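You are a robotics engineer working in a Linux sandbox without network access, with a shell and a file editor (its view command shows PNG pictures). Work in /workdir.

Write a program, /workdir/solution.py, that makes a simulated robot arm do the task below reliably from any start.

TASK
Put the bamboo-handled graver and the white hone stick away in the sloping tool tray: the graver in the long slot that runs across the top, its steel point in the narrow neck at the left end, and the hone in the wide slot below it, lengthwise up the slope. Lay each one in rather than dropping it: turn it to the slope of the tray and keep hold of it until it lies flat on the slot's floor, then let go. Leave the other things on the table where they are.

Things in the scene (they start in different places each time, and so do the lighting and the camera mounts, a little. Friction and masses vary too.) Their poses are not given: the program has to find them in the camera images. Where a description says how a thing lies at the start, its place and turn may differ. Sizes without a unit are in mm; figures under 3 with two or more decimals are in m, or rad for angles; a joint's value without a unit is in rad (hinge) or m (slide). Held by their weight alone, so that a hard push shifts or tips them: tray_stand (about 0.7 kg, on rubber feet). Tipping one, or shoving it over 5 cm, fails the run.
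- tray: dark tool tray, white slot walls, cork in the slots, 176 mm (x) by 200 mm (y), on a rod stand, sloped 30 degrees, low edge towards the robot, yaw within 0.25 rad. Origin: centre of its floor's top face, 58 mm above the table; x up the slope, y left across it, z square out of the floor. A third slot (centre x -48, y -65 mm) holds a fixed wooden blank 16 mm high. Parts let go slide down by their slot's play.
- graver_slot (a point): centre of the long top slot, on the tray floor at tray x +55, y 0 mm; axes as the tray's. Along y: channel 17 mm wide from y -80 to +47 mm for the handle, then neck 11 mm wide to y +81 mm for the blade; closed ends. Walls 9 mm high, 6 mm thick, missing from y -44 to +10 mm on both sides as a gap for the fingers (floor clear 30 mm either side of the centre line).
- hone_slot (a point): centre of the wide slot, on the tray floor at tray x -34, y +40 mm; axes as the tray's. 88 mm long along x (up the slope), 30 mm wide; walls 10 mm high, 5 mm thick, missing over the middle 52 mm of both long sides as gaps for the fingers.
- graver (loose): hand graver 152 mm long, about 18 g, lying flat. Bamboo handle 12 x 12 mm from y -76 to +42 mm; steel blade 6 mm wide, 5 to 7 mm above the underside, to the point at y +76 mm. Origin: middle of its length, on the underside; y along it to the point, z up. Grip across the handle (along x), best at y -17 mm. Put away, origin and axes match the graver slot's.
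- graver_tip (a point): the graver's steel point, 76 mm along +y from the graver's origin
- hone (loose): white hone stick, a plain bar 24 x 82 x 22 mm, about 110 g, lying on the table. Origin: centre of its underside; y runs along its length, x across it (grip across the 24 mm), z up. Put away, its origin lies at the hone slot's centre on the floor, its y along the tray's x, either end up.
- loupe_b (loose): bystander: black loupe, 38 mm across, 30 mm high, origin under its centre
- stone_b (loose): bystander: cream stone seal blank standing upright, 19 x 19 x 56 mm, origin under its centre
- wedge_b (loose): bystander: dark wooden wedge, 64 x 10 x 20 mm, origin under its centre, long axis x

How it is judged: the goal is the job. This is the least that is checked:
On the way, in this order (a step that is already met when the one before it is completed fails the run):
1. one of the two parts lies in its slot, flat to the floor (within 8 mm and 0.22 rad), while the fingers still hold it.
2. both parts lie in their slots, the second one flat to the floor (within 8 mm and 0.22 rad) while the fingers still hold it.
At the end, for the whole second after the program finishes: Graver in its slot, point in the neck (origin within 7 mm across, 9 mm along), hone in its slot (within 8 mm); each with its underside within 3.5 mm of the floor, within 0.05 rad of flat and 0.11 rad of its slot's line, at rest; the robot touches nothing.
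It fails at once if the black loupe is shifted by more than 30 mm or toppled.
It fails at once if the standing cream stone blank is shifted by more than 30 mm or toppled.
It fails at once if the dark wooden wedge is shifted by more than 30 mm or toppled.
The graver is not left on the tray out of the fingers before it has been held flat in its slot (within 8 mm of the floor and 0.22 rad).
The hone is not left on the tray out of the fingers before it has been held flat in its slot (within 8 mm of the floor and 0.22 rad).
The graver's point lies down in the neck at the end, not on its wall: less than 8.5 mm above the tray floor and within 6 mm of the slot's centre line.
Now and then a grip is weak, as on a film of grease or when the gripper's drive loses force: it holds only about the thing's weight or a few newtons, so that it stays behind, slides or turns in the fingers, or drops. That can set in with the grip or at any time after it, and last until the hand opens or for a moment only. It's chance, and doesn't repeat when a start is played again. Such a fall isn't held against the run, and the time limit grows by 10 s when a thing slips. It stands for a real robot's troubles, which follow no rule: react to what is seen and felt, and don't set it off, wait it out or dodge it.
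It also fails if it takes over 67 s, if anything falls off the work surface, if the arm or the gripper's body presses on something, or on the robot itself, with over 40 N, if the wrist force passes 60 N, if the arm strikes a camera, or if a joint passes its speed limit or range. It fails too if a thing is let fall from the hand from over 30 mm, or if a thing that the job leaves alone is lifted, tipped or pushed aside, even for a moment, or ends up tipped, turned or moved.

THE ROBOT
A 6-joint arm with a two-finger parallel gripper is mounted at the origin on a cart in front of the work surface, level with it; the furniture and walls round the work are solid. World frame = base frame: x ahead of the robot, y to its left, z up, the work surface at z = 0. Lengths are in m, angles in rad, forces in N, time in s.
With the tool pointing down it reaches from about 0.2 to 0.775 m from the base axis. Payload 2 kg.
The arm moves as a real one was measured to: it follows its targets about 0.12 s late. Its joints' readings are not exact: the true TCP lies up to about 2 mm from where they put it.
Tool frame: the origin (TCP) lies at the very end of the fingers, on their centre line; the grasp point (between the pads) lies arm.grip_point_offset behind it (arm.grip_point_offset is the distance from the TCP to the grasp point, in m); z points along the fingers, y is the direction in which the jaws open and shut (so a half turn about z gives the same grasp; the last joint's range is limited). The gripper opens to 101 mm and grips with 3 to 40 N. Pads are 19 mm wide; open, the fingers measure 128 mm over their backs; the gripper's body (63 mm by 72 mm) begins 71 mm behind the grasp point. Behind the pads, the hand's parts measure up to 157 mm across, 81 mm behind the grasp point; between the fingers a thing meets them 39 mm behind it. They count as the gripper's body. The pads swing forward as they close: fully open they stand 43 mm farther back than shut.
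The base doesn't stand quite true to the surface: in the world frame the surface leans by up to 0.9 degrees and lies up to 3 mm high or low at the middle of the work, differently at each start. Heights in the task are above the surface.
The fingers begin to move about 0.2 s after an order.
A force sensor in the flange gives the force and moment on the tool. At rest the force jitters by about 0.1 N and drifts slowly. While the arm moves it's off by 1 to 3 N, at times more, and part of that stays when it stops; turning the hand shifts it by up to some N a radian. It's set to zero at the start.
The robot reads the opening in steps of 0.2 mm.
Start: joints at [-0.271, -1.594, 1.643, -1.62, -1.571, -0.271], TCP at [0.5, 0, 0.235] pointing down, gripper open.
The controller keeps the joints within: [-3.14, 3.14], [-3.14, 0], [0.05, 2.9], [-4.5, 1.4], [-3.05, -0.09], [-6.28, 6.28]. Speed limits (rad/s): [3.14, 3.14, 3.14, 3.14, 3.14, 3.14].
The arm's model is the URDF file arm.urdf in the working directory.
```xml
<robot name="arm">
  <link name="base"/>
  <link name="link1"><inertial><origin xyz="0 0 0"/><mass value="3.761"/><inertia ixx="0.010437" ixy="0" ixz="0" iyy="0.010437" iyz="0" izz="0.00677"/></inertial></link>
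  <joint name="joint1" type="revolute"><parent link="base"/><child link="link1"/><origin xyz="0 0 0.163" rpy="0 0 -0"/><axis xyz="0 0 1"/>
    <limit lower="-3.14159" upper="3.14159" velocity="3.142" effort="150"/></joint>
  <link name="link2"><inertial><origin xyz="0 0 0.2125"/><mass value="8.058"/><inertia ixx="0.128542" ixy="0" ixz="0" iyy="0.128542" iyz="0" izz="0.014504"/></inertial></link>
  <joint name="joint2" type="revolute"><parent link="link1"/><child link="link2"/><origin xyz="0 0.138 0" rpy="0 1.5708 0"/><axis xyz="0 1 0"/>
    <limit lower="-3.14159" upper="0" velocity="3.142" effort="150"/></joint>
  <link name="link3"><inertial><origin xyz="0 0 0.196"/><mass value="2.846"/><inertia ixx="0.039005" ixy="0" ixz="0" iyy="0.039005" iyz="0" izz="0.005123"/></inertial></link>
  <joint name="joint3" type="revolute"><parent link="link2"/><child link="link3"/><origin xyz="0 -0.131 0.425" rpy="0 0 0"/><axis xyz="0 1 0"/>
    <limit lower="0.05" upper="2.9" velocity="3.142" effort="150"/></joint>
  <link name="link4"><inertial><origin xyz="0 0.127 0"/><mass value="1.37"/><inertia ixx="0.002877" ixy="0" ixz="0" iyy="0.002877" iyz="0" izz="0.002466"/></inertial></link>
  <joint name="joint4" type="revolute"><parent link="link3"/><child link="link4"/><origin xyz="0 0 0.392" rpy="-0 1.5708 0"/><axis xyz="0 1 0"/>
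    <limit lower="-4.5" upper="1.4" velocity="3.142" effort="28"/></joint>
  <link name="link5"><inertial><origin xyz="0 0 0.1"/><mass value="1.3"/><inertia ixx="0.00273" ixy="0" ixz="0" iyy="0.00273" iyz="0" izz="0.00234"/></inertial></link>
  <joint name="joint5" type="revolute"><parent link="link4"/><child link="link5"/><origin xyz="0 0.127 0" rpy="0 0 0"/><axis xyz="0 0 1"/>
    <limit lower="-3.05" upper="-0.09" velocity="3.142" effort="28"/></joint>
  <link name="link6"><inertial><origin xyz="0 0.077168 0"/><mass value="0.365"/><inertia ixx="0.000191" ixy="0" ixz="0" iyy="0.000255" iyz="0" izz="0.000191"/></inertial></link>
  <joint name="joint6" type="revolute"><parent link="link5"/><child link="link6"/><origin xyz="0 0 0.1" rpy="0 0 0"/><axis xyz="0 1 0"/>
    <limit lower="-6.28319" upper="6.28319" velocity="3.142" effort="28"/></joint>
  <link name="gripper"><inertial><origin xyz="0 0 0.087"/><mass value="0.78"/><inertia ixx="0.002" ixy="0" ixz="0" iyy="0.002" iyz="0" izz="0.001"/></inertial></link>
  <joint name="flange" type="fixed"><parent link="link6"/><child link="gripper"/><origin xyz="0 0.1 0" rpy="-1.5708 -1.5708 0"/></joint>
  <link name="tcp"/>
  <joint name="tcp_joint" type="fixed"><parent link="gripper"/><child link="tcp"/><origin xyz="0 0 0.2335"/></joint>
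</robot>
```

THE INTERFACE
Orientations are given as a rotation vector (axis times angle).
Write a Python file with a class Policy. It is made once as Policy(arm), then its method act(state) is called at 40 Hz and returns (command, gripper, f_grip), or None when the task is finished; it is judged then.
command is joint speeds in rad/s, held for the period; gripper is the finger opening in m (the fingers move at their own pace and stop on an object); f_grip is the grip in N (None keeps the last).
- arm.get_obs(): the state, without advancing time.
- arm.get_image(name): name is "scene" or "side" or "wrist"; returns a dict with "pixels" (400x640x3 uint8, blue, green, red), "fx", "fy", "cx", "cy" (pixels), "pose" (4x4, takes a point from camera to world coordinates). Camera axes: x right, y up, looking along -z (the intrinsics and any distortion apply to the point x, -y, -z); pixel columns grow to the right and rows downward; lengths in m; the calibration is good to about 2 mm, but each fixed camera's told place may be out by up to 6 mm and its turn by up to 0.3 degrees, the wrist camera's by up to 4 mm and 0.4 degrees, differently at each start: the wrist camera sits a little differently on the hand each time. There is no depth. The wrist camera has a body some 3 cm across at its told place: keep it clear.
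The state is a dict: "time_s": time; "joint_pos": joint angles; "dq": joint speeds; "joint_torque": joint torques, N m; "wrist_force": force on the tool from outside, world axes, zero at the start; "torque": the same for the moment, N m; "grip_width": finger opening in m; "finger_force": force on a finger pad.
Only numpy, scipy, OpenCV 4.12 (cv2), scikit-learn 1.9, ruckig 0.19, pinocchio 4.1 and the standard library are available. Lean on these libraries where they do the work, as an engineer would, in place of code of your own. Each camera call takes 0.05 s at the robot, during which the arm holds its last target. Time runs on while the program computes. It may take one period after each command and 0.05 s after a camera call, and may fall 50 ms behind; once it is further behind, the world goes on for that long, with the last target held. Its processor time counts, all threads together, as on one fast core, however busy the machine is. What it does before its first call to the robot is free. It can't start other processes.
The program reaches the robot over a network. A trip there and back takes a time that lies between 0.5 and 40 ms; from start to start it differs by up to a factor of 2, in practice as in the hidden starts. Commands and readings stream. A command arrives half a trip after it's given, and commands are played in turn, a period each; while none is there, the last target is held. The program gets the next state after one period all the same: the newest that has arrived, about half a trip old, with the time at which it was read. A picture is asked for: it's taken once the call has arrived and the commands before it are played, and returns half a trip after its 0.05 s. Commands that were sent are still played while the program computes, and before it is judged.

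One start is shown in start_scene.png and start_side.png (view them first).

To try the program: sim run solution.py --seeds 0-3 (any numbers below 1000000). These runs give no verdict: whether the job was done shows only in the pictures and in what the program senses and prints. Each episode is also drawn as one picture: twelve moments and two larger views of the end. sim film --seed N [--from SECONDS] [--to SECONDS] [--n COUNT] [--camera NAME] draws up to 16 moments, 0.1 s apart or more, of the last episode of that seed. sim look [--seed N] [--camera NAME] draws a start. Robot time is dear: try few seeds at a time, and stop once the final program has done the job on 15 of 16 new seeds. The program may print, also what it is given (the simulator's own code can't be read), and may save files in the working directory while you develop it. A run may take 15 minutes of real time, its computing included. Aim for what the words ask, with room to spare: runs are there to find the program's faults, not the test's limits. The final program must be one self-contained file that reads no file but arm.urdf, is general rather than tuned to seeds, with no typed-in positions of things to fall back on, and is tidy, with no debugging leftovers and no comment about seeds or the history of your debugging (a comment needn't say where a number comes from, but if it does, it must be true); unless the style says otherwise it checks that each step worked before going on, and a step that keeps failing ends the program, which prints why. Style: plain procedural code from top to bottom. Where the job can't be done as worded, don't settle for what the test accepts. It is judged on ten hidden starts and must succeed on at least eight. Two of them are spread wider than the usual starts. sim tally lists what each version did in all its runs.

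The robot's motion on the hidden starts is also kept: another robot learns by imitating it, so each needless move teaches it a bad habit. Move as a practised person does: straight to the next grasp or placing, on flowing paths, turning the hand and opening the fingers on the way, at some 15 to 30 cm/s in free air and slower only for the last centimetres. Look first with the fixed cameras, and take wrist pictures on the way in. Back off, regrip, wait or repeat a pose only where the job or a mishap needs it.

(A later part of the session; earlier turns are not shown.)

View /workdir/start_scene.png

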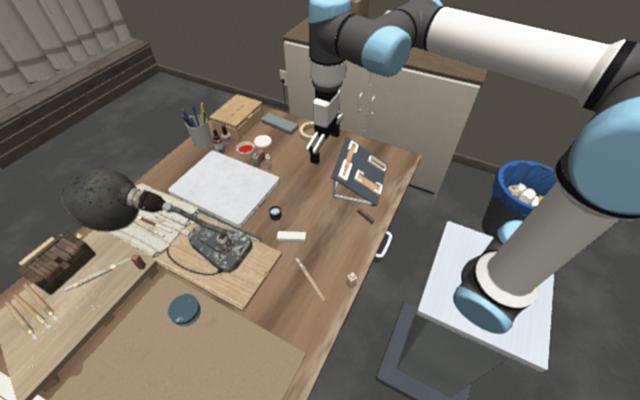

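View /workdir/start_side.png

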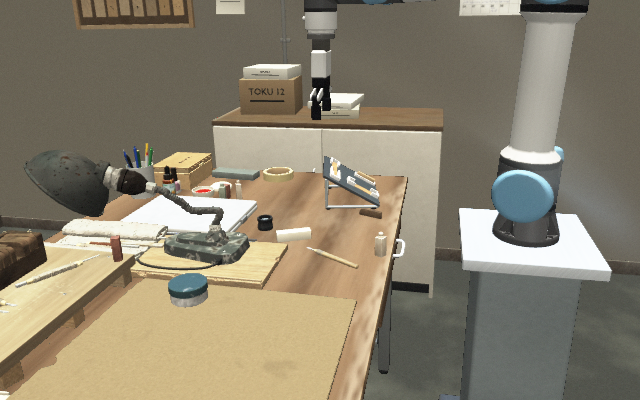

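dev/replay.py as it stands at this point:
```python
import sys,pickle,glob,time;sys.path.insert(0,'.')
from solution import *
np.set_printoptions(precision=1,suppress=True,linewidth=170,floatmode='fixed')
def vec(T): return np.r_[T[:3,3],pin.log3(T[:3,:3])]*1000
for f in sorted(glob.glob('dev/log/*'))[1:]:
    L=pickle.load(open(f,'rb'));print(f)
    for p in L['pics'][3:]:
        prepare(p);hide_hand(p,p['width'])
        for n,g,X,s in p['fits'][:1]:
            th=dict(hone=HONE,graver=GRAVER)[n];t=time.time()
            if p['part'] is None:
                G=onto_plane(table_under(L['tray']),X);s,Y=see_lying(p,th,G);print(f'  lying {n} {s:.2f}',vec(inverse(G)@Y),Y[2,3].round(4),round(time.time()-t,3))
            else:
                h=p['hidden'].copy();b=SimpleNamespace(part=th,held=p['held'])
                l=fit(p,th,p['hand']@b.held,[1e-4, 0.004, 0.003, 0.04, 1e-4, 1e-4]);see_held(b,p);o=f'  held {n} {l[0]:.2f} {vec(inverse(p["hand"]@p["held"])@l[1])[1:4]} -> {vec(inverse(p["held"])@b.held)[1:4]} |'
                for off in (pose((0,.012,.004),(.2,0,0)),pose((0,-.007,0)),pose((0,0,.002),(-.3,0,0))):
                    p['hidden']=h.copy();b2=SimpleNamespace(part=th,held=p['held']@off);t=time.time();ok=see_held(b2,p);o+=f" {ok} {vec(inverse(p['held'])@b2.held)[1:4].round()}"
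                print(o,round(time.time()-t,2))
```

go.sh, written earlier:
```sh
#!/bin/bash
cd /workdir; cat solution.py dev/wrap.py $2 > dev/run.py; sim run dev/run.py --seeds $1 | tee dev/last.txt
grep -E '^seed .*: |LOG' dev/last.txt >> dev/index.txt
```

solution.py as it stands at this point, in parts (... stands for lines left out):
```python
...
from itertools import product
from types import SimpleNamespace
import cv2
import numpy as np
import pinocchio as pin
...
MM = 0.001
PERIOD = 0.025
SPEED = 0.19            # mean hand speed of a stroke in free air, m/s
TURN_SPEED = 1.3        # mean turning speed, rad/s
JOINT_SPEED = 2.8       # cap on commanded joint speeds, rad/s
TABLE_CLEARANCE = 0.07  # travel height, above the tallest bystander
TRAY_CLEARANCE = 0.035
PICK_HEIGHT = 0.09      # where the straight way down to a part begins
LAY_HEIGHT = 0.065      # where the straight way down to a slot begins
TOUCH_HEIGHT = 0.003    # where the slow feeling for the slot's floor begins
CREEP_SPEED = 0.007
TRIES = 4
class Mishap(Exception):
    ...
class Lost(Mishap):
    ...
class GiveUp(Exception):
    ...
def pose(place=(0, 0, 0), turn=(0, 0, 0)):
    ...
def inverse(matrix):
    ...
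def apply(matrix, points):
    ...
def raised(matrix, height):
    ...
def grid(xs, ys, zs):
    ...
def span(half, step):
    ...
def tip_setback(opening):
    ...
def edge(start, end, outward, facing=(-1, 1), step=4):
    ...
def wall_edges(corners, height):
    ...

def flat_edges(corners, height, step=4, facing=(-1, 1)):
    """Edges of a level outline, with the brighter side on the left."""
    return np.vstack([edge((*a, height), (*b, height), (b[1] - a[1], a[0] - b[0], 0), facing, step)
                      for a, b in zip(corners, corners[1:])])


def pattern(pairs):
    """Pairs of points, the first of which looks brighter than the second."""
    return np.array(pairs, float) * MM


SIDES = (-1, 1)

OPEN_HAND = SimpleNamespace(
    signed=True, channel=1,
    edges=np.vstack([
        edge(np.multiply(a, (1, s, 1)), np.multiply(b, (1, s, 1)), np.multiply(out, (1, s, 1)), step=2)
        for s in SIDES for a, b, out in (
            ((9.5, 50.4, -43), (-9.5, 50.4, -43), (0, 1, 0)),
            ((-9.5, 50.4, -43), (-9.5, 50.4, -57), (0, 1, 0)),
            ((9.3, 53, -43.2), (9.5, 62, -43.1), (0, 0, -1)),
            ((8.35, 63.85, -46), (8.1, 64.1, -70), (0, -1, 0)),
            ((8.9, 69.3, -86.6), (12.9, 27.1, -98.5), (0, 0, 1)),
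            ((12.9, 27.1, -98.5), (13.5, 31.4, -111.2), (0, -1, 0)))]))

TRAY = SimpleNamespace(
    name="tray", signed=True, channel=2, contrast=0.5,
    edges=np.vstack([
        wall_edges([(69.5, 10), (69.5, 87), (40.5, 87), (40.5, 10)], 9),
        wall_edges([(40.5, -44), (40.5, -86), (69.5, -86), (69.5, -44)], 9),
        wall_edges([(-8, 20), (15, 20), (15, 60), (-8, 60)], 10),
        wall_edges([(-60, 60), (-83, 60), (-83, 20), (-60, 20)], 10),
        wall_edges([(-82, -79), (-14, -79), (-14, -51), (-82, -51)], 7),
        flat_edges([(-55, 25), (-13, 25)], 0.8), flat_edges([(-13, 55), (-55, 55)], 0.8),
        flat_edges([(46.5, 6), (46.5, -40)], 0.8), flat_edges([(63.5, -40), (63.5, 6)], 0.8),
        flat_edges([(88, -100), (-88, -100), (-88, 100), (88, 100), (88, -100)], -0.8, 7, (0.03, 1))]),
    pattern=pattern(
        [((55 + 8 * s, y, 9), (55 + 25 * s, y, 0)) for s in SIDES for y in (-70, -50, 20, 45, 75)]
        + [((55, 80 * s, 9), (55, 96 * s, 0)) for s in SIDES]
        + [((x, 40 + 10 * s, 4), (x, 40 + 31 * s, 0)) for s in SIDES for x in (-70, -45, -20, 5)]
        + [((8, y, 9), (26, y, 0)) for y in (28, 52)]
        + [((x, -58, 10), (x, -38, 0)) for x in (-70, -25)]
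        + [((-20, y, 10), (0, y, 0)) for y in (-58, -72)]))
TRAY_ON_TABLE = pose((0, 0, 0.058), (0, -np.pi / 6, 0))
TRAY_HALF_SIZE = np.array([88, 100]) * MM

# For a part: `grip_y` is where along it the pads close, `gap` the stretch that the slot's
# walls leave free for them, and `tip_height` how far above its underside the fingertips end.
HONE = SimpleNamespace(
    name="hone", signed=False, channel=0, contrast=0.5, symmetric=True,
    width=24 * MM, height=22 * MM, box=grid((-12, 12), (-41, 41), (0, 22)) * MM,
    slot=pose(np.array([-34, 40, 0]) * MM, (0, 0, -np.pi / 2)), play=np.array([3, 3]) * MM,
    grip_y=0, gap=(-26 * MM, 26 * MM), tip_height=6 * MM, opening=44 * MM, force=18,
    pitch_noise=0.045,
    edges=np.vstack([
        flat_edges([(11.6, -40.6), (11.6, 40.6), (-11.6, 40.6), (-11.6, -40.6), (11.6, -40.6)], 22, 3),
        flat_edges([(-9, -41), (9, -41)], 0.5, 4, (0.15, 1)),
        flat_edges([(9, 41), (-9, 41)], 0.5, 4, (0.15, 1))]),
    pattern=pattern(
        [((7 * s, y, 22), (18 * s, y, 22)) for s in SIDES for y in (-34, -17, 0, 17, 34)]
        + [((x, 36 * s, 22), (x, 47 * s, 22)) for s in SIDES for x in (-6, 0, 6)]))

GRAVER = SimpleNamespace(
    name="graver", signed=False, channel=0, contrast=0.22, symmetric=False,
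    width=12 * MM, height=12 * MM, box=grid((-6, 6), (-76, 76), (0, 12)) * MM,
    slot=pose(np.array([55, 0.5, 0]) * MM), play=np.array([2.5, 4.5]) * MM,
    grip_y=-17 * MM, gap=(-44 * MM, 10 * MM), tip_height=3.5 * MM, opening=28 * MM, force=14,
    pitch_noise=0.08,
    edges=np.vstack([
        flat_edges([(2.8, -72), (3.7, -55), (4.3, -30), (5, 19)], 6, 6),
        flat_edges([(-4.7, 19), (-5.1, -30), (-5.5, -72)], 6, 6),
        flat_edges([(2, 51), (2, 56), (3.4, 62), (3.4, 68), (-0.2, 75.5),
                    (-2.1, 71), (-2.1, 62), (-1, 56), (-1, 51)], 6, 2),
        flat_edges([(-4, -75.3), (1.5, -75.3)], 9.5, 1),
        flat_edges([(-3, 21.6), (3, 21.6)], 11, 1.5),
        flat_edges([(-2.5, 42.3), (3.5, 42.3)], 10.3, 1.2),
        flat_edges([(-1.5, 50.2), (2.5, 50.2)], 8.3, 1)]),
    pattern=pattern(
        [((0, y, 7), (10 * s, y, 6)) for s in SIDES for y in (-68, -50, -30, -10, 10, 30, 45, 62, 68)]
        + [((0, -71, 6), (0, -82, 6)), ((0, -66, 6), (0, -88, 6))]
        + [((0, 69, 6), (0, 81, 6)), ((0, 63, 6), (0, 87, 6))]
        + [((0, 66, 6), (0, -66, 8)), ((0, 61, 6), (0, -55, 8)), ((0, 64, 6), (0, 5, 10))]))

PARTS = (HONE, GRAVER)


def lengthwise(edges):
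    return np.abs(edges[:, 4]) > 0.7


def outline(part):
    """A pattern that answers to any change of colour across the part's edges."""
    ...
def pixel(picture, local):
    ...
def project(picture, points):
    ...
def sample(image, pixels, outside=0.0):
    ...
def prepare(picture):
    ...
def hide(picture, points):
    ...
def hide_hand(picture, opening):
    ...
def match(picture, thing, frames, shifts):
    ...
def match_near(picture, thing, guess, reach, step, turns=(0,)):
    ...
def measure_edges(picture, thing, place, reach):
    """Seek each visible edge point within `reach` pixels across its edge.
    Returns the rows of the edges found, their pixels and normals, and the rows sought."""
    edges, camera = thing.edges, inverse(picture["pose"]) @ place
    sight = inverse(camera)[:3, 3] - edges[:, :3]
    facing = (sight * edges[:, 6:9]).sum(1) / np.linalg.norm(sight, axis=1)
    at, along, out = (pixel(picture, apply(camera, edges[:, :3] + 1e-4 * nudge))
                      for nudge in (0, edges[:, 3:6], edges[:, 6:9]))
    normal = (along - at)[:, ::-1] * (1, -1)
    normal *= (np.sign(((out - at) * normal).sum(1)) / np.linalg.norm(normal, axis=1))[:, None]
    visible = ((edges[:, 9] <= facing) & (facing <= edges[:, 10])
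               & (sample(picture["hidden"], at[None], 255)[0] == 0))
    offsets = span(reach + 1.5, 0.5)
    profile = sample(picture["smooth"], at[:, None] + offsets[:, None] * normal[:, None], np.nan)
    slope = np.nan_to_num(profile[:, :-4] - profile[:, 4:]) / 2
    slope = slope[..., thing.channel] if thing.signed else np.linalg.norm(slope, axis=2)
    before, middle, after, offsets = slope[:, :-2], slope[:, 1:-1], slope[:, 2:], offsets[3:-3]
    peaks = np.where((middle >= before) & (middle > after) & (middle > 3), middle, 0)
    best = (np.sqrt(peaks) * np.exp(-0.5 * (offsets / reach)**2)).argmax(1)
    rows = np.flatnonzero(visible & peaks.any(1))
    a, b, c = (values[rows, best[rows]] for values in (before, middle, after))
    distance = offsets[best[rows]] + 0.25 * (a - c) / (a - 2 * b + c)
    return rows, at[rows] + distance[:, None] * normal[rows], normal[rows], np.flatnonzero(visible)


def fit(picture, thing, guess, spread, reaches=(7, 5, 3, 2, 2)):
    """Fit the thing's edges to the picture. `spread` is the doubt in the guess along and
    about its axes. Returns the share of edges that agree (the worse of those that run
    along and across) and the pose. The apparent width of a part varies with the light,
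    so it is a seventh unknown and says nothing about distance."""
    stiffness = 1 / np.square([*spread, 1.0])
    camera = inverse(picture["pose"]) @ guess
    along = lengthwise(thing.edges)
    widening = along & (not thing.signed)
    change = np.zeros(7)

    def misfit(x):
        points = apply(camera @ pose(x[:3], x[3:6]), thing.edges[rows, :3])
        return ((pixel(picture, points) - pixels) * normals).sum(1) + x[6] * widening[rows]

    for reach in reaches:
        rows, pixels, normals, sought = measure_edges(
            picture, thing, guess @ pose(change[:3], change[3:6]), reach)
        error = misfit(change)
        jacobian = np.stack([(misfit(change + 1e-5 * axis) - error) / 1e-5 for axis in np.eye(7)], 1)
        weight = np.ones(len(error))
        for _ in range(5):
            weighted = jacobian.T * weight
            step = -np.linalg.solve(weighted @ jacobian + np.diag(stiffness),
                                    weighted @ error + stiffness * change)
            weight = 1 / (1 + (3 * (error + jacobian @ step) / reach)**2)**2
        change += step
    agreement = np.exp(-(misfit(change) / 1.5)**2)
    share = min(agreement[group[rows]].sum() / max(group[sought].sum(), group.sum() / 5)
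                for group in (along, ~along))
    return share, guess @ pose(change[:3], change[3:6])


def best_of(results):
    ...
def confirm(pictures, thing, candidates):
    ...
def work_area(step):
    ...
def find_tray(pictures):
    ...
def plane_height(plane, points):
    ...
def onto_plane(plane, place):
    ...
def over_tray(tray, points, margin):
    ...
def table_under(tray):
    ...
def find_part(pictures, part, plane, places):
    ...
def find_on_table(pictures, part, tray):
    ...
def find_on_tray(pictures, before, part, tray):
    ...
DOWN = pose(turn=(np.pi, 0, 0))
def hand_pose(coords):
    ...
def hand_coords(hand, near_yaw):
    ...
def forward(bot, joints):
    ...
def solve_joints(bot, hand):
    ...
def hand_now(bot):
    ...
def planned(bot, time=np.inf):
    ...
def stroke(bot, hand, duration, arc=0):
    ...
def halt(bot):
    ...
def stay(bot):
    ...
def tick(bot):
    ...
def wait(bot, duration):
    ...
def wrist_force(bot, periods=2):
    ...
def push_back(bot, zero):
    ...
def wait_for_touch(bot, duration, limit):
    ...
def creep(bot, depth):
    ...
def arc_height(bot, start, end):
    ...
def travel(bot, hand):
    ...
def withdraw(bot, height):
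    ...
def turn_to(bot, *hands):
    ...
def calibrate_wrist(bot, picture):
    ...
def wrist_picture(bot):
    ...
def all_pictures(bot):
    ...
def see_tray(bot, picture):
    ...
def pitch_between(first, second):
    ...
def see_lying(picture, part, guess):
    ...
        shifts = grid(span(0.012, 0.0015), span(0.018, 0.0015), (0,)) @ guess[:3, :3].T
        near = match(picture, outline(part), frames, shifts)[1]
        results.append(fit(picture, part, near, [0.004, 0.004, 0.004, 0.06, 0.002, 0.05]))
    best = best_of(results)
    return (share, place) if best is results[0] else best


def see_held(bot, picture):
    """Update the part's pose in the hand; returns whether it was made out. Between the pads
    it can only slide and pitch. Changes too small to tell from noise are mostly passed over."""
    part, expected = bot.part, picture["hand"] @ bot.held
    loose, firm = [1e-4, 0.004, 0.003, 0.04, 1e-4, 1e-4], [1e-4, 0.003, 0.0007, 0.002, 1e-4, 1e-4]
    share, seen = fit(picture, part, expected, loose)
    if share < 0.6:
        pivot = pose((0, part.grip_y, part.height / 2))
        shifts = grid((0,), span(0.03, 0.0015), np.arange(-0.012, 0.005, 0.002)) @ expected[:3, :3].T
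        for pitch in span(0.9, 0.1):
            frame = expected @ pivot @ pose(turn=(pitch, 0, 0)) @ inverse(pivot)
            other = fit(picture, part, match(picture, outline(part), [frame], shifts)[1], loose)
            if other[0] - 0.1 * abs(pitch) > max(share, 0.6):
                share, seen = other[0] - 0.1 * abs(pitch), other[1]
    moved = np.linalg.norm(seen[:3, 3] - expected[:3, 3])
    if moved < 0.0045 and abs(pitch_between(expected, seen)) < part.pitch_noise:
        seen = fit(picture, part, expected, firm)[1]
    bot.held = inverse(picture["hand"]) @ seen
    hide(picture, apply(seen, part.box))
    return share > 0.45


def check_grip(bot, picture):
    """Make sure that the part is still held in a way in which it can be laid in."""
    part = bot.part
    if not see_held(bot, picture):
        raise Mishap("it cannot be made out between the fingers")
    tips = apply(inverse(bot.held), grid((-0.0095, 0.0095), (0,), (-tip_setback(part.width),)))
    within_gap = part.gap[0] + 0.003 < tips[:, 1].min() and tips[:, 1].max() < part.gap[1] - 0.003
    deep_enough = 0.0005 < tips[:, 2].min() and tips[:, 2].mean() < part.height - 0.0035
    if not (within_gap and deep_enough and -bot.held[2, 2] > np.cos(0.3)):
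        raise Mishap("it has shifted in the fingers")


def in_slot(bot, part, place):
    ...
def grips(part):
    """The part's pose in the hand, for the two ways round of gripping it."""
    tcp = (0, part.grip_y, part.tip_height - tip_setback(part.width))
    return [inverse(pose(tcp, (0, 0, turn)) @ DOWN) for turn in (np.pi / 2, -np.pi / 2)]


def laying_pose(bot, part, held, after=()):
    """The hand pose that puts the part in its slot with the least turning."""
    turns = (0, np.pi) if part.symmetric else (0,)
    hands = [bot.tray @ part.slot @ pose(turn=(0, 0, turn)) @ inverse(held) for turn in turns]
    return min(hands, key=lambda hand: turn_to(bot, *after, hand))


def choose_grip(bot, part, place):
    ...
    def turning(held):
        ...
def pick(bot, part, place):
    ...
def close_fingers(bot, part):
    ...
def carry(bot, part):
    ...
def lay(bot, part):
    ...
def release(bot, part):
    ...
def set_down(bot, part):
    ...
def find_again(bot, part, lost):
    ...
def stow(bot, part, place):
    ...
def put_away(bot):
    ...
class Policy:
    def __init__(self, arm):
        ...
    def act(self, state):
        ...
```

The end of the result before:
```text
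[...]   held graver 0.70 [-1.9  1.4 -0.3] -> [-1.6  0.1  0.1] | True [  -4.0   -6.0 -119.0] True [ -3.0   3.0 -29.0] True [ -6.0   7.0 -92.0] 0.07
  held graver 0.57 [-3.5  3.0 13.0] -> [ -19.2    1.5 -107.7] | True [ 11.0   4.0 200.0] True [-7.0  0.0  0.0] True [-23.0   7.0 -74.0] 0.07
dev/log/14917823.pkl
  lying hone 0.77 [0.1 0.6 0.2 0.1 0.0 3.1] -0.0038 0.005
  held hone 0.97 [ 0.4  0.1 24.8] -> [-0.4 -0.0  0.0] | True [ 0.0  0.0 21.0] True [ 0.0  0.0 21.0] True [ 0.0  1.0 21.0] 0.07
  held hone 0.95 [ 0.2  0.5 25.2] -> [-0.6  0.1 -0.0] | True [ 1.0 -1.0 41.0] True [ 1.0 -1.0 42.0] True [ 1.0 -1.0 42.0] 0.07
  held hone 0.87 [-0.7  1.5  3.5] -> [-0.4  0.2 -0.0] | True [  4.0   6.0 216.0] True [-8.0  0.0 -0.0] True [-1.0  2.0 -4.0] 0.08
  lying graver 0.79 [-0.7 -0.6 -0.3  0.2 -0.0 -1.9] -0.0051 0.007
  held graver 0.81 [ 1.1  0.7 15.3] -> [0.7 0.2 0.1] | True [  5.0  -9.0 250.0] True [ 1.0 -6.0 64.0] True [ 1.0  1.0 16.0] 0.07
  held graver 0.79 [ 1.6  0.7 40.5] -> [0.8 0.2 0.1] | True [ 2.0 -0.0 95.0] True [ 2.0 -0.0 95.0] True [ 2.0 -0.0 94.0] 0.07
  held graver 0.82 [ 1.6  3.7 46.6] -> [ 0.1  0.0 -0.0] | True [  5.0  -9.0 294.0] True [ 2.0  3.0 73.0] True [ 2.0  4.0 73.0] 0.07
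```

```bash
cd /workdir; python - <<'E'
s=open('solution.py').read()
def rep(a,b,n=1):
    global s
    assert s.count(a)>=1,a
    s=s.replace(a,b)
a=s.index('def edge(');b=s.index('def pattern(')
s=s[:a]+'''# Weights of blue, green and red that pick out the change of colour across an edge.
ANY_CHANGE, GREEN, RED, GREYER = (0, 0, 0), (0, 1, 0), (0, 0, 1), (1.2, 0, -1)


def edge(start, end, outward, tint, step=4, facing=(-1, 1)):
    """Points along an edge. A row holds the point, the edge's direction, the direction in
    which its `tint` falls, the range of cosines between that and the line of sight in
    which the edge shows, and the tint."""
    start, end = np.array(start, float), np.array(end, float)
    length = np.linalg.norm(end - start)
    count = max(1, round(length / step))
    share = 0.5 + ((np.arange(count) + 0.5) / count - 0.5) * max(1 - 2 / length, 0.5)
    rest = np.r_[(end - start) / length, np.divide(outward, np.linalg.norm(outward)), facing, tint]
    return np.hstack([(start + np.outer(share, end - start)) * MM, np.tile(rest, (count, 1))])


def flat_edges(corners, height, tint, step=4, facing=(-1, 1)):
    """Edges of a level outline, with more of the tint on the left."""
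    return np.vstack([edge((*a, height), (*b, height), (b[1] - a[1], a[0] - b[0], 0), tint, step, facing)
                      for a, b in zip(corners, corners[1:])])


def wall_edges(corners, height):
    """Outer edges of a white wall, corners anticlockwise. A face seen at
    a grazing angle is left out, as its top and its foot blur together."""
    return np.vstack([flat_edges(corners, z, RED, facing=facing)
                      for z, facing in ((height, (-1, 0.03)), (height, (0.3, 1)), (0, (0.3, 1)))])


'''+s[b:]
rep("    signed=True, channel=1,\n","    slender=False,\n")
rep("edge(np.multiply(a, (1, s, 1)), np.multiply(b, (1, s, 1)), np.multiply(out, (1, s, 1)), step=2)\n        for s in SIDES for a, b, out in (","edge(*np.multiply(line, (1, s, 1)), GREEN, 2) for s in SIDES for line in (")
rep("signed=True","slender=False");rep("signed=False","slender=True")
rep("], 0.8)","], 0.8, RED)");rep("-0.8, 7, (0.03, 1))","-0.8, RED, 7, (0.03, 1))")
rep("], 22, 3)","], 22, ANY_CHANGE, 3)");rep("0.5, 4, (0.15","0.5, ANY_CHANGE, 4, (0.15")
rep("], 6, 6)","], 6, ANY_CHANGE, 6)");rep("], 6, 2)","], 6, ANY_CHANGE, 2)");rep("9.5, 1)","9.5, ANY_CHANGE, 1)")
rep("11, 1.5)","11, GREYER, 1.2)");rep("[(-2.5, 42.3), (3.5, 42.3)], 10.3, 1.2)","[(3.5, 42.3), (-2.5, 42.3)], 10.3, GREYER, 1.2)");rep("8.3, 1)","8.3, GREYER, 1)")
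rep("along & (not thing.signed)","along & thing.slender")
rep('''    slope = slope[..., thing.channel] if thing.signed else np.linalg.norm(slope, axis=2)
''','''    tints = edges[:, None, 11:]
    slope = np.where(tints.any(2), (slope * tints).sum(2), 0.6 * np.linalg.norm(slope, axis=2))
''')
rep("(middle > 3)","(middle > 2.5)")
a=s.index('def see_held');b=s.index('def check_grip')
s=s[:a]+'''def see_held(bot, picture):
    """Update the part's pose in the hand; returns whether it was made out. Between the pads
    it can only slide and pitch. Changes too small to tell from noise are mostly passed over."""
    part, expected = bot.part, picture["hand"] @ bot.held
    loose, firm = [0.001, 0.004, 0.003, 0.04, 1e-4, 0.01], [0.001, 0.003, 0.0007, 0.002, 1e-4, 0.01]
    share, seen = fit(picture, part, expected, loose)
    if share < 0.75:
        pivot = pose((0, part.grip_y, part.height / 2))
        shifts = grid((0,), span(0.03, 0.0015), np.arange(-0.012, 0.005, 0.002)) @ expected[:3, :3].T
        others = [(share + 0.08, seen)]
        for pitch in span(0.9, 0.1):
            frame = expected @ pivot @ pose(turn=(pitch, 0, 0)) @ inverse(pivot)
            score, place = fit(picture, part, match(picture, outline(part), [frame], shifts)[1], loose)
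            others.append((score - 0.15 * abs(pitch), place))
        share, seen = best_of(others)
    if (np.linalg.norm(seen[:3, 3] - expected[:3, 3]) < 0.0045
            and abs(pitch_between(expected, seen)) < part.pitch_noise):
        seen = fit(picture, part, expected, firm)[1]
    change = inverse(expected) @ seen
    bot.held = bot.held @ pose((0, *change[1:3, 3]), (pitch_between(expected, seen), 0, 0))
    hide(picture, apply(seen, part.box))
    return share > 0.5


'''+s[b:]
rep('''    """The part's pose in the hand, for the two ways round of gripping it."""
    tcp = (0, part.grip_y, part.tip_height - tip_setback(part.width))
    return [inverse(pose(tcp, (0, 0, turn)) @ DOWN) for turn in (np.pi / 2, -np.pi / 2)]
''','''    """The part's pose in the hand, for each way round of gripping it. The graver's
    point must be on the camera's side, as the hand would hide it on the other."""
    tcp = (0, part.grip_y, part.tip_height - tip_setback(part.width))
    return [inverse(pose(tcp, (0, 0, np.pi / 2 + turn)) @ DOWN) for turn in ways_round(part)]
''')
rep('''def lengthwise''','''def ways_round(part):
    return (0, np.pi) if part.symmetric else (0,)


def lengthwise''')
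rep('''    turns = (0, np.pi) if part.symmetric else (0,)
    hands = [bot.tray @ part.slot @ pose(turn=(0, 0, turn)) @ inverse(held) for turn in turns]''','''    hands = [bot.tray @ part.slot @ pose(turn=(0, 0, turn)) @ inverse(held) for turn in ways_round(part)]''')
open('solution.py','w').write(s)
E
sed -i 's/\[1e-4, 0.004, 0.003, 0.04, 1e-4, 1e-4\]/[1e-3, 0.004, 0.003, 0.04, 1e-4, 1e-2]/' dev/replay.py; python dev/replay.py
```

```text
dev/log/14818359.pkl
  lying hone 0.99 [ 0.2 -0.8  0.4  0.1  0.0  0.1] 0.001 0.006
  held hone 0.99 [-0.3  1.9 10.2] -> [-0.1 -0.0  0.2] | True [-0.0  1.0 18.0] True [-1.0  2.0  8.0] True [-0.0  2.0 11.0] 0.07
  held hone 0.97 [-0.3  1.6 16.0] -> [-0.3  0.0  0.1] | True [-1.0  3.0 -1.0] True [-1.0  2.0 11.0] True [-2.0  3.0 -4.0] 0.07
  held hone 0.91 [-0.2  1.6 16.9] -> [-0.1 -0.0  0.2] | True [-1.0  2.0 12.0] True [-0.0  2.0 14.0] True [-0.0  2.0 13.0] 0.07
  lying graver 0.94 [-0.2 -0.3  0.3 -0.1 -0.0  0.7] -0.0026 0.007
  held graver 0.95 [-0.1 -2.7 -6.4] -> [ 0.5 -0.3 -0.0] | True [ -0.0  -3.0 -10.0] True [ -0.0  -3.0 -10.0] True [ -0.0  -3.0 -10.0] 0.07
  held graver 0.89 [ 0.0 -3.0  1.5] -> [ 0.5 -0.2  0.0] | True [ 1.0 -5.0 82.0] True [-0.0 -3.0  3.0] True [-0.0 -4.0  4.0] 0.07
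  held graver 0.90 [ -0.7  -2.0 -40.1] -> [ 0.3 -0.2 -0.1] | True [ -1.0  -2.0 -38.0] True [ -1.0  -2.0 -38.0] True [ -1.0  -0.0 -90.0] 0.07
dev/log/14907565.pkl
  lying hone 0.96 [-0.2 -1.3  0.5  0.3 -0.0  0.0] 0.0028 0.006
dev/log/14911326.pkl
  lying hone 0.74 [-0.5 -0.8  0.6  0.2 -0.0  0.3] 0.002 0.005
dev/log/14911684.pkl
  lying hone 0.97 [-0.1 -0.5  0.6  0.2  0.0  3.1] -0.0045 0.005
  held hone 0.99 [-0.2 -2.2 18.1] -> [-1.5 -0.3 -0.1] | True [-0.0 -3.0 21.0] True [-0.0 -2.0 20.0] True [ 0.0 -3.0 24.0] 0.07
  held hone 0.99 [-0.0 -2.5 22.3] -> [-1.6 -0.3 -0.1] | True [-0.0 -2.0 21.0] True [ 0.0 -3.0 23.0] True [ 0.0 -3.0 26.0] 0.07
  held hone 0.95 [-0.8 -1.5  5.0] -> [-1.3 -0.6 -0.2] | True [-1.0 -2.0  6.0] True [-1.0 -2.0  5.0] True [-1.0 -2.0  6.0] 0.07
  lying graver 0.86 [-0.0 -0.8  0.8  0.2  0.0 -0.0] -0.0051 0.007
dev/log/14913838.pkl
  lying hone 0.90 [ 0.0 -0.1  0.5  0.2 -0.0 -1.8] -0.0028 0.005
  held hone 1.00 [ 0.6  0.7 15.3] -> [0.4 0.2 0.3] | True [ 1.0  1.0 16.0] True [ 1.0  1.0 15.0] True [ 1.0  1.0 15.0] 0.07
  held hone 0.97 [ 0.5  0.9 13.0] -> [0.3 0.1 0.2] | True [ 0.0  1.0 13.0] True [ 0.0  1.0 12.0] True [ 0.0  1.0 11.0] 0.07
  held hone 0.95 [-0.1  1.8 10.7] -> [0.2 0.1 0.1] | True [-0.0  2.0  5.0] True [-0.0  2.0  6.0] True [-0.0  2.0  8.0] 0.07
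  lying graver 0.71 [ 0.5  1.1 -0.2  0.0  0.0  4.9] -0.0032 0.007
  held graver 0.91 [-1.6  1.3  8.7] -> [-1.5  0.0  0.0] | True [ 0.0 -1.0 73.0] True [-4.0  4.0 14.0] True [ -8.0  11.0 -96.0] 0.07
  held graver 0.93 [-1.8  1.6  4.3] -> [-1.5  0.1  0.0] | True [ 11.0   4.0 200.0] True [-7.0  0.0 -0.0] True [-21.0  24.0 205.0] 0.07
dev/log/14917823.pkl
  lying hone 0.77 [0.1 0.6 0.2 0.1 0.0 3.1] -0.0038 0.005
  held hone 0.98 [ 0.6 -0.0 25.9] -> [-0.4  0.0  0.1] | True [ 0.0  0.0 25.0] True [ 0.0  0.0 25.0] True [ 0.0  1.0 22.0] 0.07
  held hone 0.99 [ 0.8 -0.2 33.6] -> [-0.5 -0.0 -0.0] | True [ 1.0 -1.0 45.0] True [ 2.0 -1.0 48.0] True [ 2.0 -1.0 46.0] 0.07
  held hone 0.90 [-1.2  2.1 -3.8] -> [-0.3  0.1  0.0] | True [ -2.0   3.0 -16.0] True [ -2.0   3.0 -16.0] True [ -2.0   3.0 -17.0] 0.07
  lying graver 0.78 [-0.7 -0.6 -0.3  0.2 -0.0 -2.0] -0.0051 0.007
  held graver 0.95 [ 0.2 -2.0  5.3] -> [ 0.5 -0.3 -0.0] | True [ -1.0  -2.0 -57.0] True [ -1.0  -2.0 -57.0] True [ 0.0 -2.0  6.0] 0.07
  held graver 0.85 [ 0.3 -1.9 12.5] -> [ 0.6 -0.3  0.0] | True [ -1.0  -0.0 -75.0] True [ -1.0   0.0 -80.0] True [  -1.0    4.0 -158.0] 0.07
  held graver 0.90 [ 0.1  1.7 -2.1] -> [-0.1  0.1 -0.0] | True [ 0.0  1.0 -3.0] True [ -0.0   2.0 -10.0] True [ 0.0  3.0 -6.0] 0.07
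```

```bash
cd /workdir; cat >> dev/wrap.py <<'E'
VERBOSE=False
def _wrapf(name,fmt):
    f=globals()[name]
    def g(*a,**k):
        n=len(LOG['pics'][-1]['fits']);r=f(*a,**k);print(f"{B[0].state['time_s']:.1f} {name}",fmt(a,r),[round(float(x[3]),2) for x in LOG['pics'][-1]['fits'][n:]][:3],len(LOG['pics'][-1]['fits'])-n);return r
    globals()[name]=g
_wrapf('see_lying',lambda a,r:f"{a[1].name} {r[0]:.2f} {vec(inverse(a[2])@r[1])}")
_wrapf('see_held',lambda a,r:f"{r} {vec(inverse(min(grips(a[0].part),key=lambda g:abs(g-a[0].held).sum()))@a[0].held)[1:4]}")
_wrapf('see_tray',lambda a,r:f"{a[0].tray[:3,3]*1000}")
_wrapf('in_slot',lambda a,r:f"{r} {(inverse(a[0].tray@a[1].slot)@a[2])[:3,3]*1000} {[round(float(x[3]),2) for x in LOG['pics'][-1]['fits']][:3]}")
_wrapf('find_on_table',lambda a,r:f"{a[1].name} {r[0]:.2f}")
_wrapf('find_on_tray',lambda a,r:f"{r[0]:.2f}")
E
mkdir dev/old; mv dev/log/* dev/old; dev/go.sh 0-4,6-8 2>&1 | cut -c1-150
```

```text
seed 0: ran (17.53 s, 0.42 s of it while the program computed)
  peaks (forces smoothed over 0.04 s; joint_speed as a share of its limit): {'wrist_N': 10.3, 'joint_speed': 0.7}
  printed:
    0.0 find_on_table hone 1.00 [] 0
    0.0 find_on_table graver 1.00 [] 0
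    1.7 see_lying hone 0.97 [-0.7 -0.2  0.2  0.2  0.  -0. ] [0.97] 1
    3.5 see_held True [-0.2 -0.1  0.1] [0.99, 0.92] 2
    5.1 see_held True [-0.4  0.   0.2] [0.98, 0.85] 2
    5.1 see_tray [ 564.3 -269.4   58. ] [0.93] 1
    6.2 see_held True [-0.2 -0.2  0.1] [0.9, 0.87] 2
    6.2 in_slot True [ 0.  -0.3  0.9] [0.9, 0.87] [] 0
    7.1 in_slot True [-0.  -2.7  0.9] [0.9, 0.9] [] 0
    9.4 see_lying graver 0.89 [ 5.7 -2.6  0.3 -0.1  0.  20. ] [0.89] 1
    11.1 see_held True [ 0.4 -0.1  0. ] [0.91, 0.91] 2
    13.9 see_held True [ 0.4 -0.3  0.1] [0.89, 0.89] 2
    13.9 see_tray [ 564.5 -269.8   58.3] [0.95] 1
    15.0 see_held True [ 0.3 -0.4  0.2] [0.93, 0.9] 2
    15.0 in_slot True [ 0.1 -0.2  1.1] [0.93, 0.9] [] 0
    15.9 in_slot True [-2.9 -0.3  1.2] [0.48, 0.77] [] 0
    LOG dev/log/15371782.pkl
seed 1: ran (16.09 s, 0.42 s of it while the program computed)
  peaks (forces smoothed over 0.04 s; joint_speed as a share of its limit): {'wrist_N': 10.09, 'joint_speed': 0.37}
  printed:
    0.0 find_on_table hone 1.00 [] 0
    0.0 find_on_table graver 0.98 [] 0
    1.4 see_lying hone 0.97 [ 0.1  0.   0.2  0.2  0.  44. ] [0.97] 1
    3.1 see_held True [-0.1 -0.2 -0. ] [0.99, 0.9] 2
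    4.3 see_held True [-0.2 -0.1  0.1] [0.98, 0.84] 2
    4.3 see_tray [ 574.7 -212.6   56.6] [0.86] 1
    5.5 see_held True [-0.2 -0.   0.2] [0.95, 0.85] 2
    5.5 in_slot True [0.1 0.1 1.1] [0.95, 0.85] [] 0
    6.3 in_slot True [ 0.  -2.1  1.2] [0.89, 0.89] [] 0
    8.3 see_lying graver 0.90 [ 0.6 -2.4  0.5 -0.1 -0.  23.7] [0.9] 1
    10.0 see_held True [0.1 0.1 0. ] [0.91, 0.92] 2
    12.3 see_held True [0.2 0.2 0.1] [0.86, 0.86] 2
    12.3 see_tray [ 575.4 -213.1   57.3] [0.95] 1
    13.6 see_held True [0.1 0.3 0.1] [0.88, 0.89] 2
    13.6 in_slot True [ 0.2 -0.2  0.5] [0.88, 0.89] [] 0
    14.4 in_slot True [-2.8 -0.3  0.7] [0.54, 0.8] [] 0
    LOG dev/log/15370535.pkl
seed 2: ran (18.51 s, 1.48 s of it while the program computed)
  peaks (forces smoothed over 0.04 s; joint_speed as a share of its limit): {'wrist_N': 10.27, 'joint_speed': 0.47}
  printed:
    0.0 find_on_table hone 0.99 [] 0
    0.0 find_on_table graver 0.93 [] 0
    1.5 see_lying hone 0.90 [-2.   0.1  0.6  0.3 -0.  -6.2] [0.9] 1
    3.3 see_held True [0.2 0.4 0.4] [0.99, 0.92] 2
    4.3 see_held True [0.1 0.5 0.7] [0.99, 0.95] 2
    4.3 see_tray [ 483.4 -165.4   55. ] [0.94] 1
    5.5 see_held True [-0.2  0.9  0.8] [0.96, 0.95] 2
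    5.5 in_slot True [-0.   0.2  0.6] [0.96, 0.95] [] 0
    6.4 in_slot True [-0.4 -3.   0.9] [0.88, 0.88] [] 0
    7.1 see_lying graver 0.30 [ 7.8 -2.3  0.4 -6.4 -0.3 98.1] [0.0, 0.3, 0.3] 7
    Mishap with the graver: it is not where it was seen.
    9.2 find_on_table graver 0.93 [] 0
    10.4 see_lying graver 0.37 [   14.1    -1.1    -0.      0.      0.  -3092.9] [0.37, 0.3, 0.29] 7
    Mishap with the graver: it is not where it was seen.
    12.5 find_on_table graver 0.93 [] 0
    13.7 see_lying graver 0.37 [   14.1    -1.3    -0.      0.      0.  -3093.3] [0.37, 0.3, 0.3] 7
    Mishap with the graver: it is not where it was seen.
    15.8 find_on_table graver 0.93 [] 0
    17.1 see_lying graver 0.37 [   14.2    -1.1    -0.      0.     -0.  -3094.5] [0.37, 0.3, 0.29] 7
    Giving up: the graver would not be put away; at the last try it is not where it was seen.
    LOG dev/log/15373938.pkl
seed 3: ran (17.31 s, 0.48 s of it while the program computed)
  peaks (forces smoothed over 0.04 s; joint_speed as a share of its limit): {'wrist_N': 13.14, 'joint_speed': 0.79}
  printed:
    0.0 find_on_table hone 1.00 [] 0
    0.0 find_on_table graver 1.00 [] 0
    1.5 see_lying hone 0.94 [  1.2   1.3   0.6   0.3  -0.  -22.7] [0.94] 1
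    3.2 see_held True [-0.1  0.4  0.5] [1.0, 0.95] 2
    4.5 see_held True [-0.5  0.9  0.9] [1.0, 0.88] 2
    4.5 see_tray [ 475.6 -212.2   53.6] [0.94] 1
    5.8 see_held True [-0.4  1.   1.1] [0.96, 0.83] 2
    5.8 in_slot True [ 0.  -0.1  0.3] [0.96, 0.83] [] 0
    6.7 in_slot True [-0.2 -2.7  0.4] [0.92, 0.92] [] 0
    9.1 see_lying graver 0.87 [ 3.1 -1.3  0.5 -0.2  0.  12.7] [0.87] 1
    10.8 see_held True [0.4 0.1 0. ] [0.82, 0.82] 2
    13.6 see_held True [0.4 0.1 0. ] [0.88, 0.88] 2
    13.6 see_tray [ 476.3 -212.5   54. ] [0.96] 1
    14.8 see_held True [0.3 0.1 0.1] [0.9, 0.91] 2
    14.8 in_slot True [ 0.1 -0.2  0.6] [0.9, 0.91] [] 0
    15.7 in_slot True [-3.1 -0.4  0.7] [0.49, 0.7] [] 0
    LOG dev/log/15370611.pkl
seed 4: ran (15.72 s, 0.49 s of it while the program computed)
  peaks (forces smoothed over 0.04 s; joint_speed as a share of its limit): {'wrist_N': 12.22, 'joint_speed': 0.68}
  printed:
    0.0 find_on_table hone 1.00 [] 0
    0.0 find_on_table graver 1.00 [] 0
    1.5 see_lying hone 0.79 [  2.6  -2.9   0.4   0.1  -0.  -11.6] [0.79] 1
    3.3 see_held True [-0.1  0.   0.1] [0.98, 0.88] 2
    4.0 see_held True [-0.3  0.1  0.2] [0.97, 0.87] 2
    4.0 see_tray [507.2 -87.9  60.8] [0.91] 1
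    5.1 see_held True [-0.3  0.2  0.3] [0.79, 0.83] 2
    5.1 in_slot True [-0.  -0.1  1.1] [0.79, 0.83] [] 0
    6.0 in_slot True [-0.2 -2.3  1.2] [0.24, 0.83] [] 0
    7.8 see_lying graver 0.96 [-1.7 -4.3  0.5 -0.3 -0.  28.9] [0.96] 1
    9.6 see_held True [ 0.2 -0.2 -0. ] [0.94, 0.93] 2
    12.0 see_held True [ 0.  -0.3 -0. ] [0.89, 0.91] 2
    12.0 see_tray [507.7 -88.4  61.1] [0.96] 1
    13.2 see_held True [-0.1 -0.4 -0. ] [0.92, 0.92] 2
    13.2 in_slot True [ 0.2 -0.1  0.8] [0.92, 0.92] [] 0
    14.1 in_slot True [-3.  -0.3  0.9] [0.5, 0.76] [] 0
    LOG dev/log/15381235.pkl
seed 6: ran (18.01 s, 0.44 s of it while the program computed)
  peaks (forces smoothed over 0.04 s; joint_speed as a share of its limit): {'wrist_N': 9.59, 'joint_speed': 0.69}
  printed:
    0.0 find_on_table hone 1.00 [] 0
    0.0 find_on_table graver 1.00 [] 0
    2.5 see_lying hone 0.68 [ -4.5   3.1   0.1   0.2  -0.  -21.4] [0.68] 1
    4.3 see_held True [-0.   0.   0.1] [1.0, 0.54] 2
    6.5 see_held True [-0.2  0.   0.1] [0.99, 0.52] 2
    6.5 see_tray [ 508.8 -124.6   59.5] [0.94] 1
    8.0 see_held True [-0.1  0.1 -0.1] [0.92, 0.63] 2
    8.0 in_slot True [ 0.  -0.1 -1.7] [0.92, 0.63] [] 0
    8.9 in_slot True [ 0.5 -4.  -1.7] [0.41, 0.53] [] 0
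    10.5 see_lying graver 0.89 [ 0.9 -0.1  0.7 -0.3  0.   9.8] [0.89] 1
    12.2 see_held True [ 0.1 -0.1  0.2] [0.9, 0.91] 2
    14.2 see_held True [ 0.1 -0.   0.2] [0.85, 0.85] 2
    14.2 see_tray [ 509.1 -124.9   59.9] [0.96] 1
    15.5 see_held True [0.  0.1 0.1] [0.92, 0.9] 2
    15.5 in_slot True [ 0.1 -0.1  0.5] [0.92, 0.9] [] 0
    16.4 in_slot True [-2.9  0.   0.6] [0.58, 0.87] [] 0
    LOG dev/log/15381608.pkl
seed 7: ran (17.09 s, 0.47 s of it while the program computed)
  peaks (forces smoothed over 0.04 s; joint_speed as a share of its limit): {'wrist_N': 10.19, 'joint_speed': 0.68}
  printed:
    0.0 find_on_table hone 1.00 [] 0
    0.0 find_on_table graver 0.98 [] 0
    1.5 see_lying hone 0.96 [ 3.9 -4.2  0.5  0.3 -0.   3.3] [0.96] 1
    3.3 see_held True [-0.3  0.2  0.3] [1.0, 0.93] 2
    4.7 see_held True [-0.7  0.6  0.7] [0.85, 0.81] 2
    4.7 see_tray [ 451.  -188.5   56. ] [0.95] 1
    5.9 see_held True [-0.5  0.7  0.9] [0.95, 0.81] 2
    5.9 in_slot True [-0.  -0.2  1.3] [0.95, 0.81] [] 0
    6.7 in_slot True [-0.1 -2.5  1.4] [0.34, 0.76] [] 0
    9.0 see_lying graver 0.94 [  1.   -5.2   0.4  -0.1  -0.  -24.8] [0.94] 1
    10.7 see_held True [ 0.2 -0.2 -0. ] [0.94, 0.94] 2
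    13.4 see_held True [ 0.1 -0.2  0. ] [0.87, 0.87] 2
    13.4 see_tray [ 451.6 -189.1   56.3] [0.97] 1
    14.6 see_held True [ 0.1 -0.3 -0. ] [0.91, 0.9] 2
    14.6 in_slot True [ 0.1 -0.1  0.9] [0.91, 0.9] [] 0
    15.4 in_slot True [-3.  -0.1  1.1] [0.52, 0.75] [] 0
    LOG dev/log/15381703.pkl
seed 8: ran (16.7 s, 0.43 s of it while the program computed)
  peaks (forces smoothed over 0.04 s; joint_speed as a share of its limit): {'wrist_N': 11.39, 'joint_speed': 0.35}
  printed:
    0.0 find_on_table hone 1.00 [] 0
    0.0 find_on_table graver 1.00 [] 0
    2.4 see_lying hone 0.96 [ 5.2  2.4  0.6  0.3 -0.  -2.8] [0.96] 1
    4.1 see_held True [-0.1  0.4  0.5] [0.96, 0.94] 2
    6.4 see_held True [-0.3  0.6  0.9] [0.96, 0.92] 2
    6.4 see_tray [ 497.6 -163.8   57.3] [0.95] 1
    7.5 see_held True [-0.4  0.9  1.1] [0.84, 0.8] 2
    7.5 in_slot True [0.1 0.3 1.1] [0.84, 0.8] [] 0
    8.4 in_slot True [-0.3 -2.5  1.4] [0.85, 0.87] [] 0
    9.7 see_lying graver 0.94 [ 0.7 -1.4  0.4 -0.2 -0.  12.6] [0.94] 1
    11.4 see_held True [-0.2 -0.   0. ] [0.95, 0.95] 2
    12.9 see_held True [-0.3 -0.1  0. ] [0.87, 0.86] 2
    12.9 see_tray [ 498.3 -164.    57.8] [0.96] 1
    14.2 see_held True [-0.3 -0.1  0. ] [0.9, 0.89] 2
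    14.2 in_slot True [ 0.2 -0.2  0.3] [0.9, 0.89] [] 0
    15.1 in_slot True [-3.1 -0.1  0.5] [0.55, 0.69] [] 0
    LOG dev/log/15384560.pkl
seed 0 drawn, picture: /workdir/pics/film_36_0.png
seed 1 drawn, picture: /workdir/pics/film_36_1.png
seed 2 drawn, picture: /workdir/pics/film_36_2.png
seed 3 drawn, picture: /workdir/pics/film_36_3.png
seed 4 drawn, picture: /workdir/pics/film_36_4.png
seed 6 drawn, picture: /workdir/pics/film_36_6.png
seed 7 drawn, picture: /workdir/pics/film_36_7.png
seed 8 drawn, picture: /workdir/pics/film_36_8.png
8 run
```

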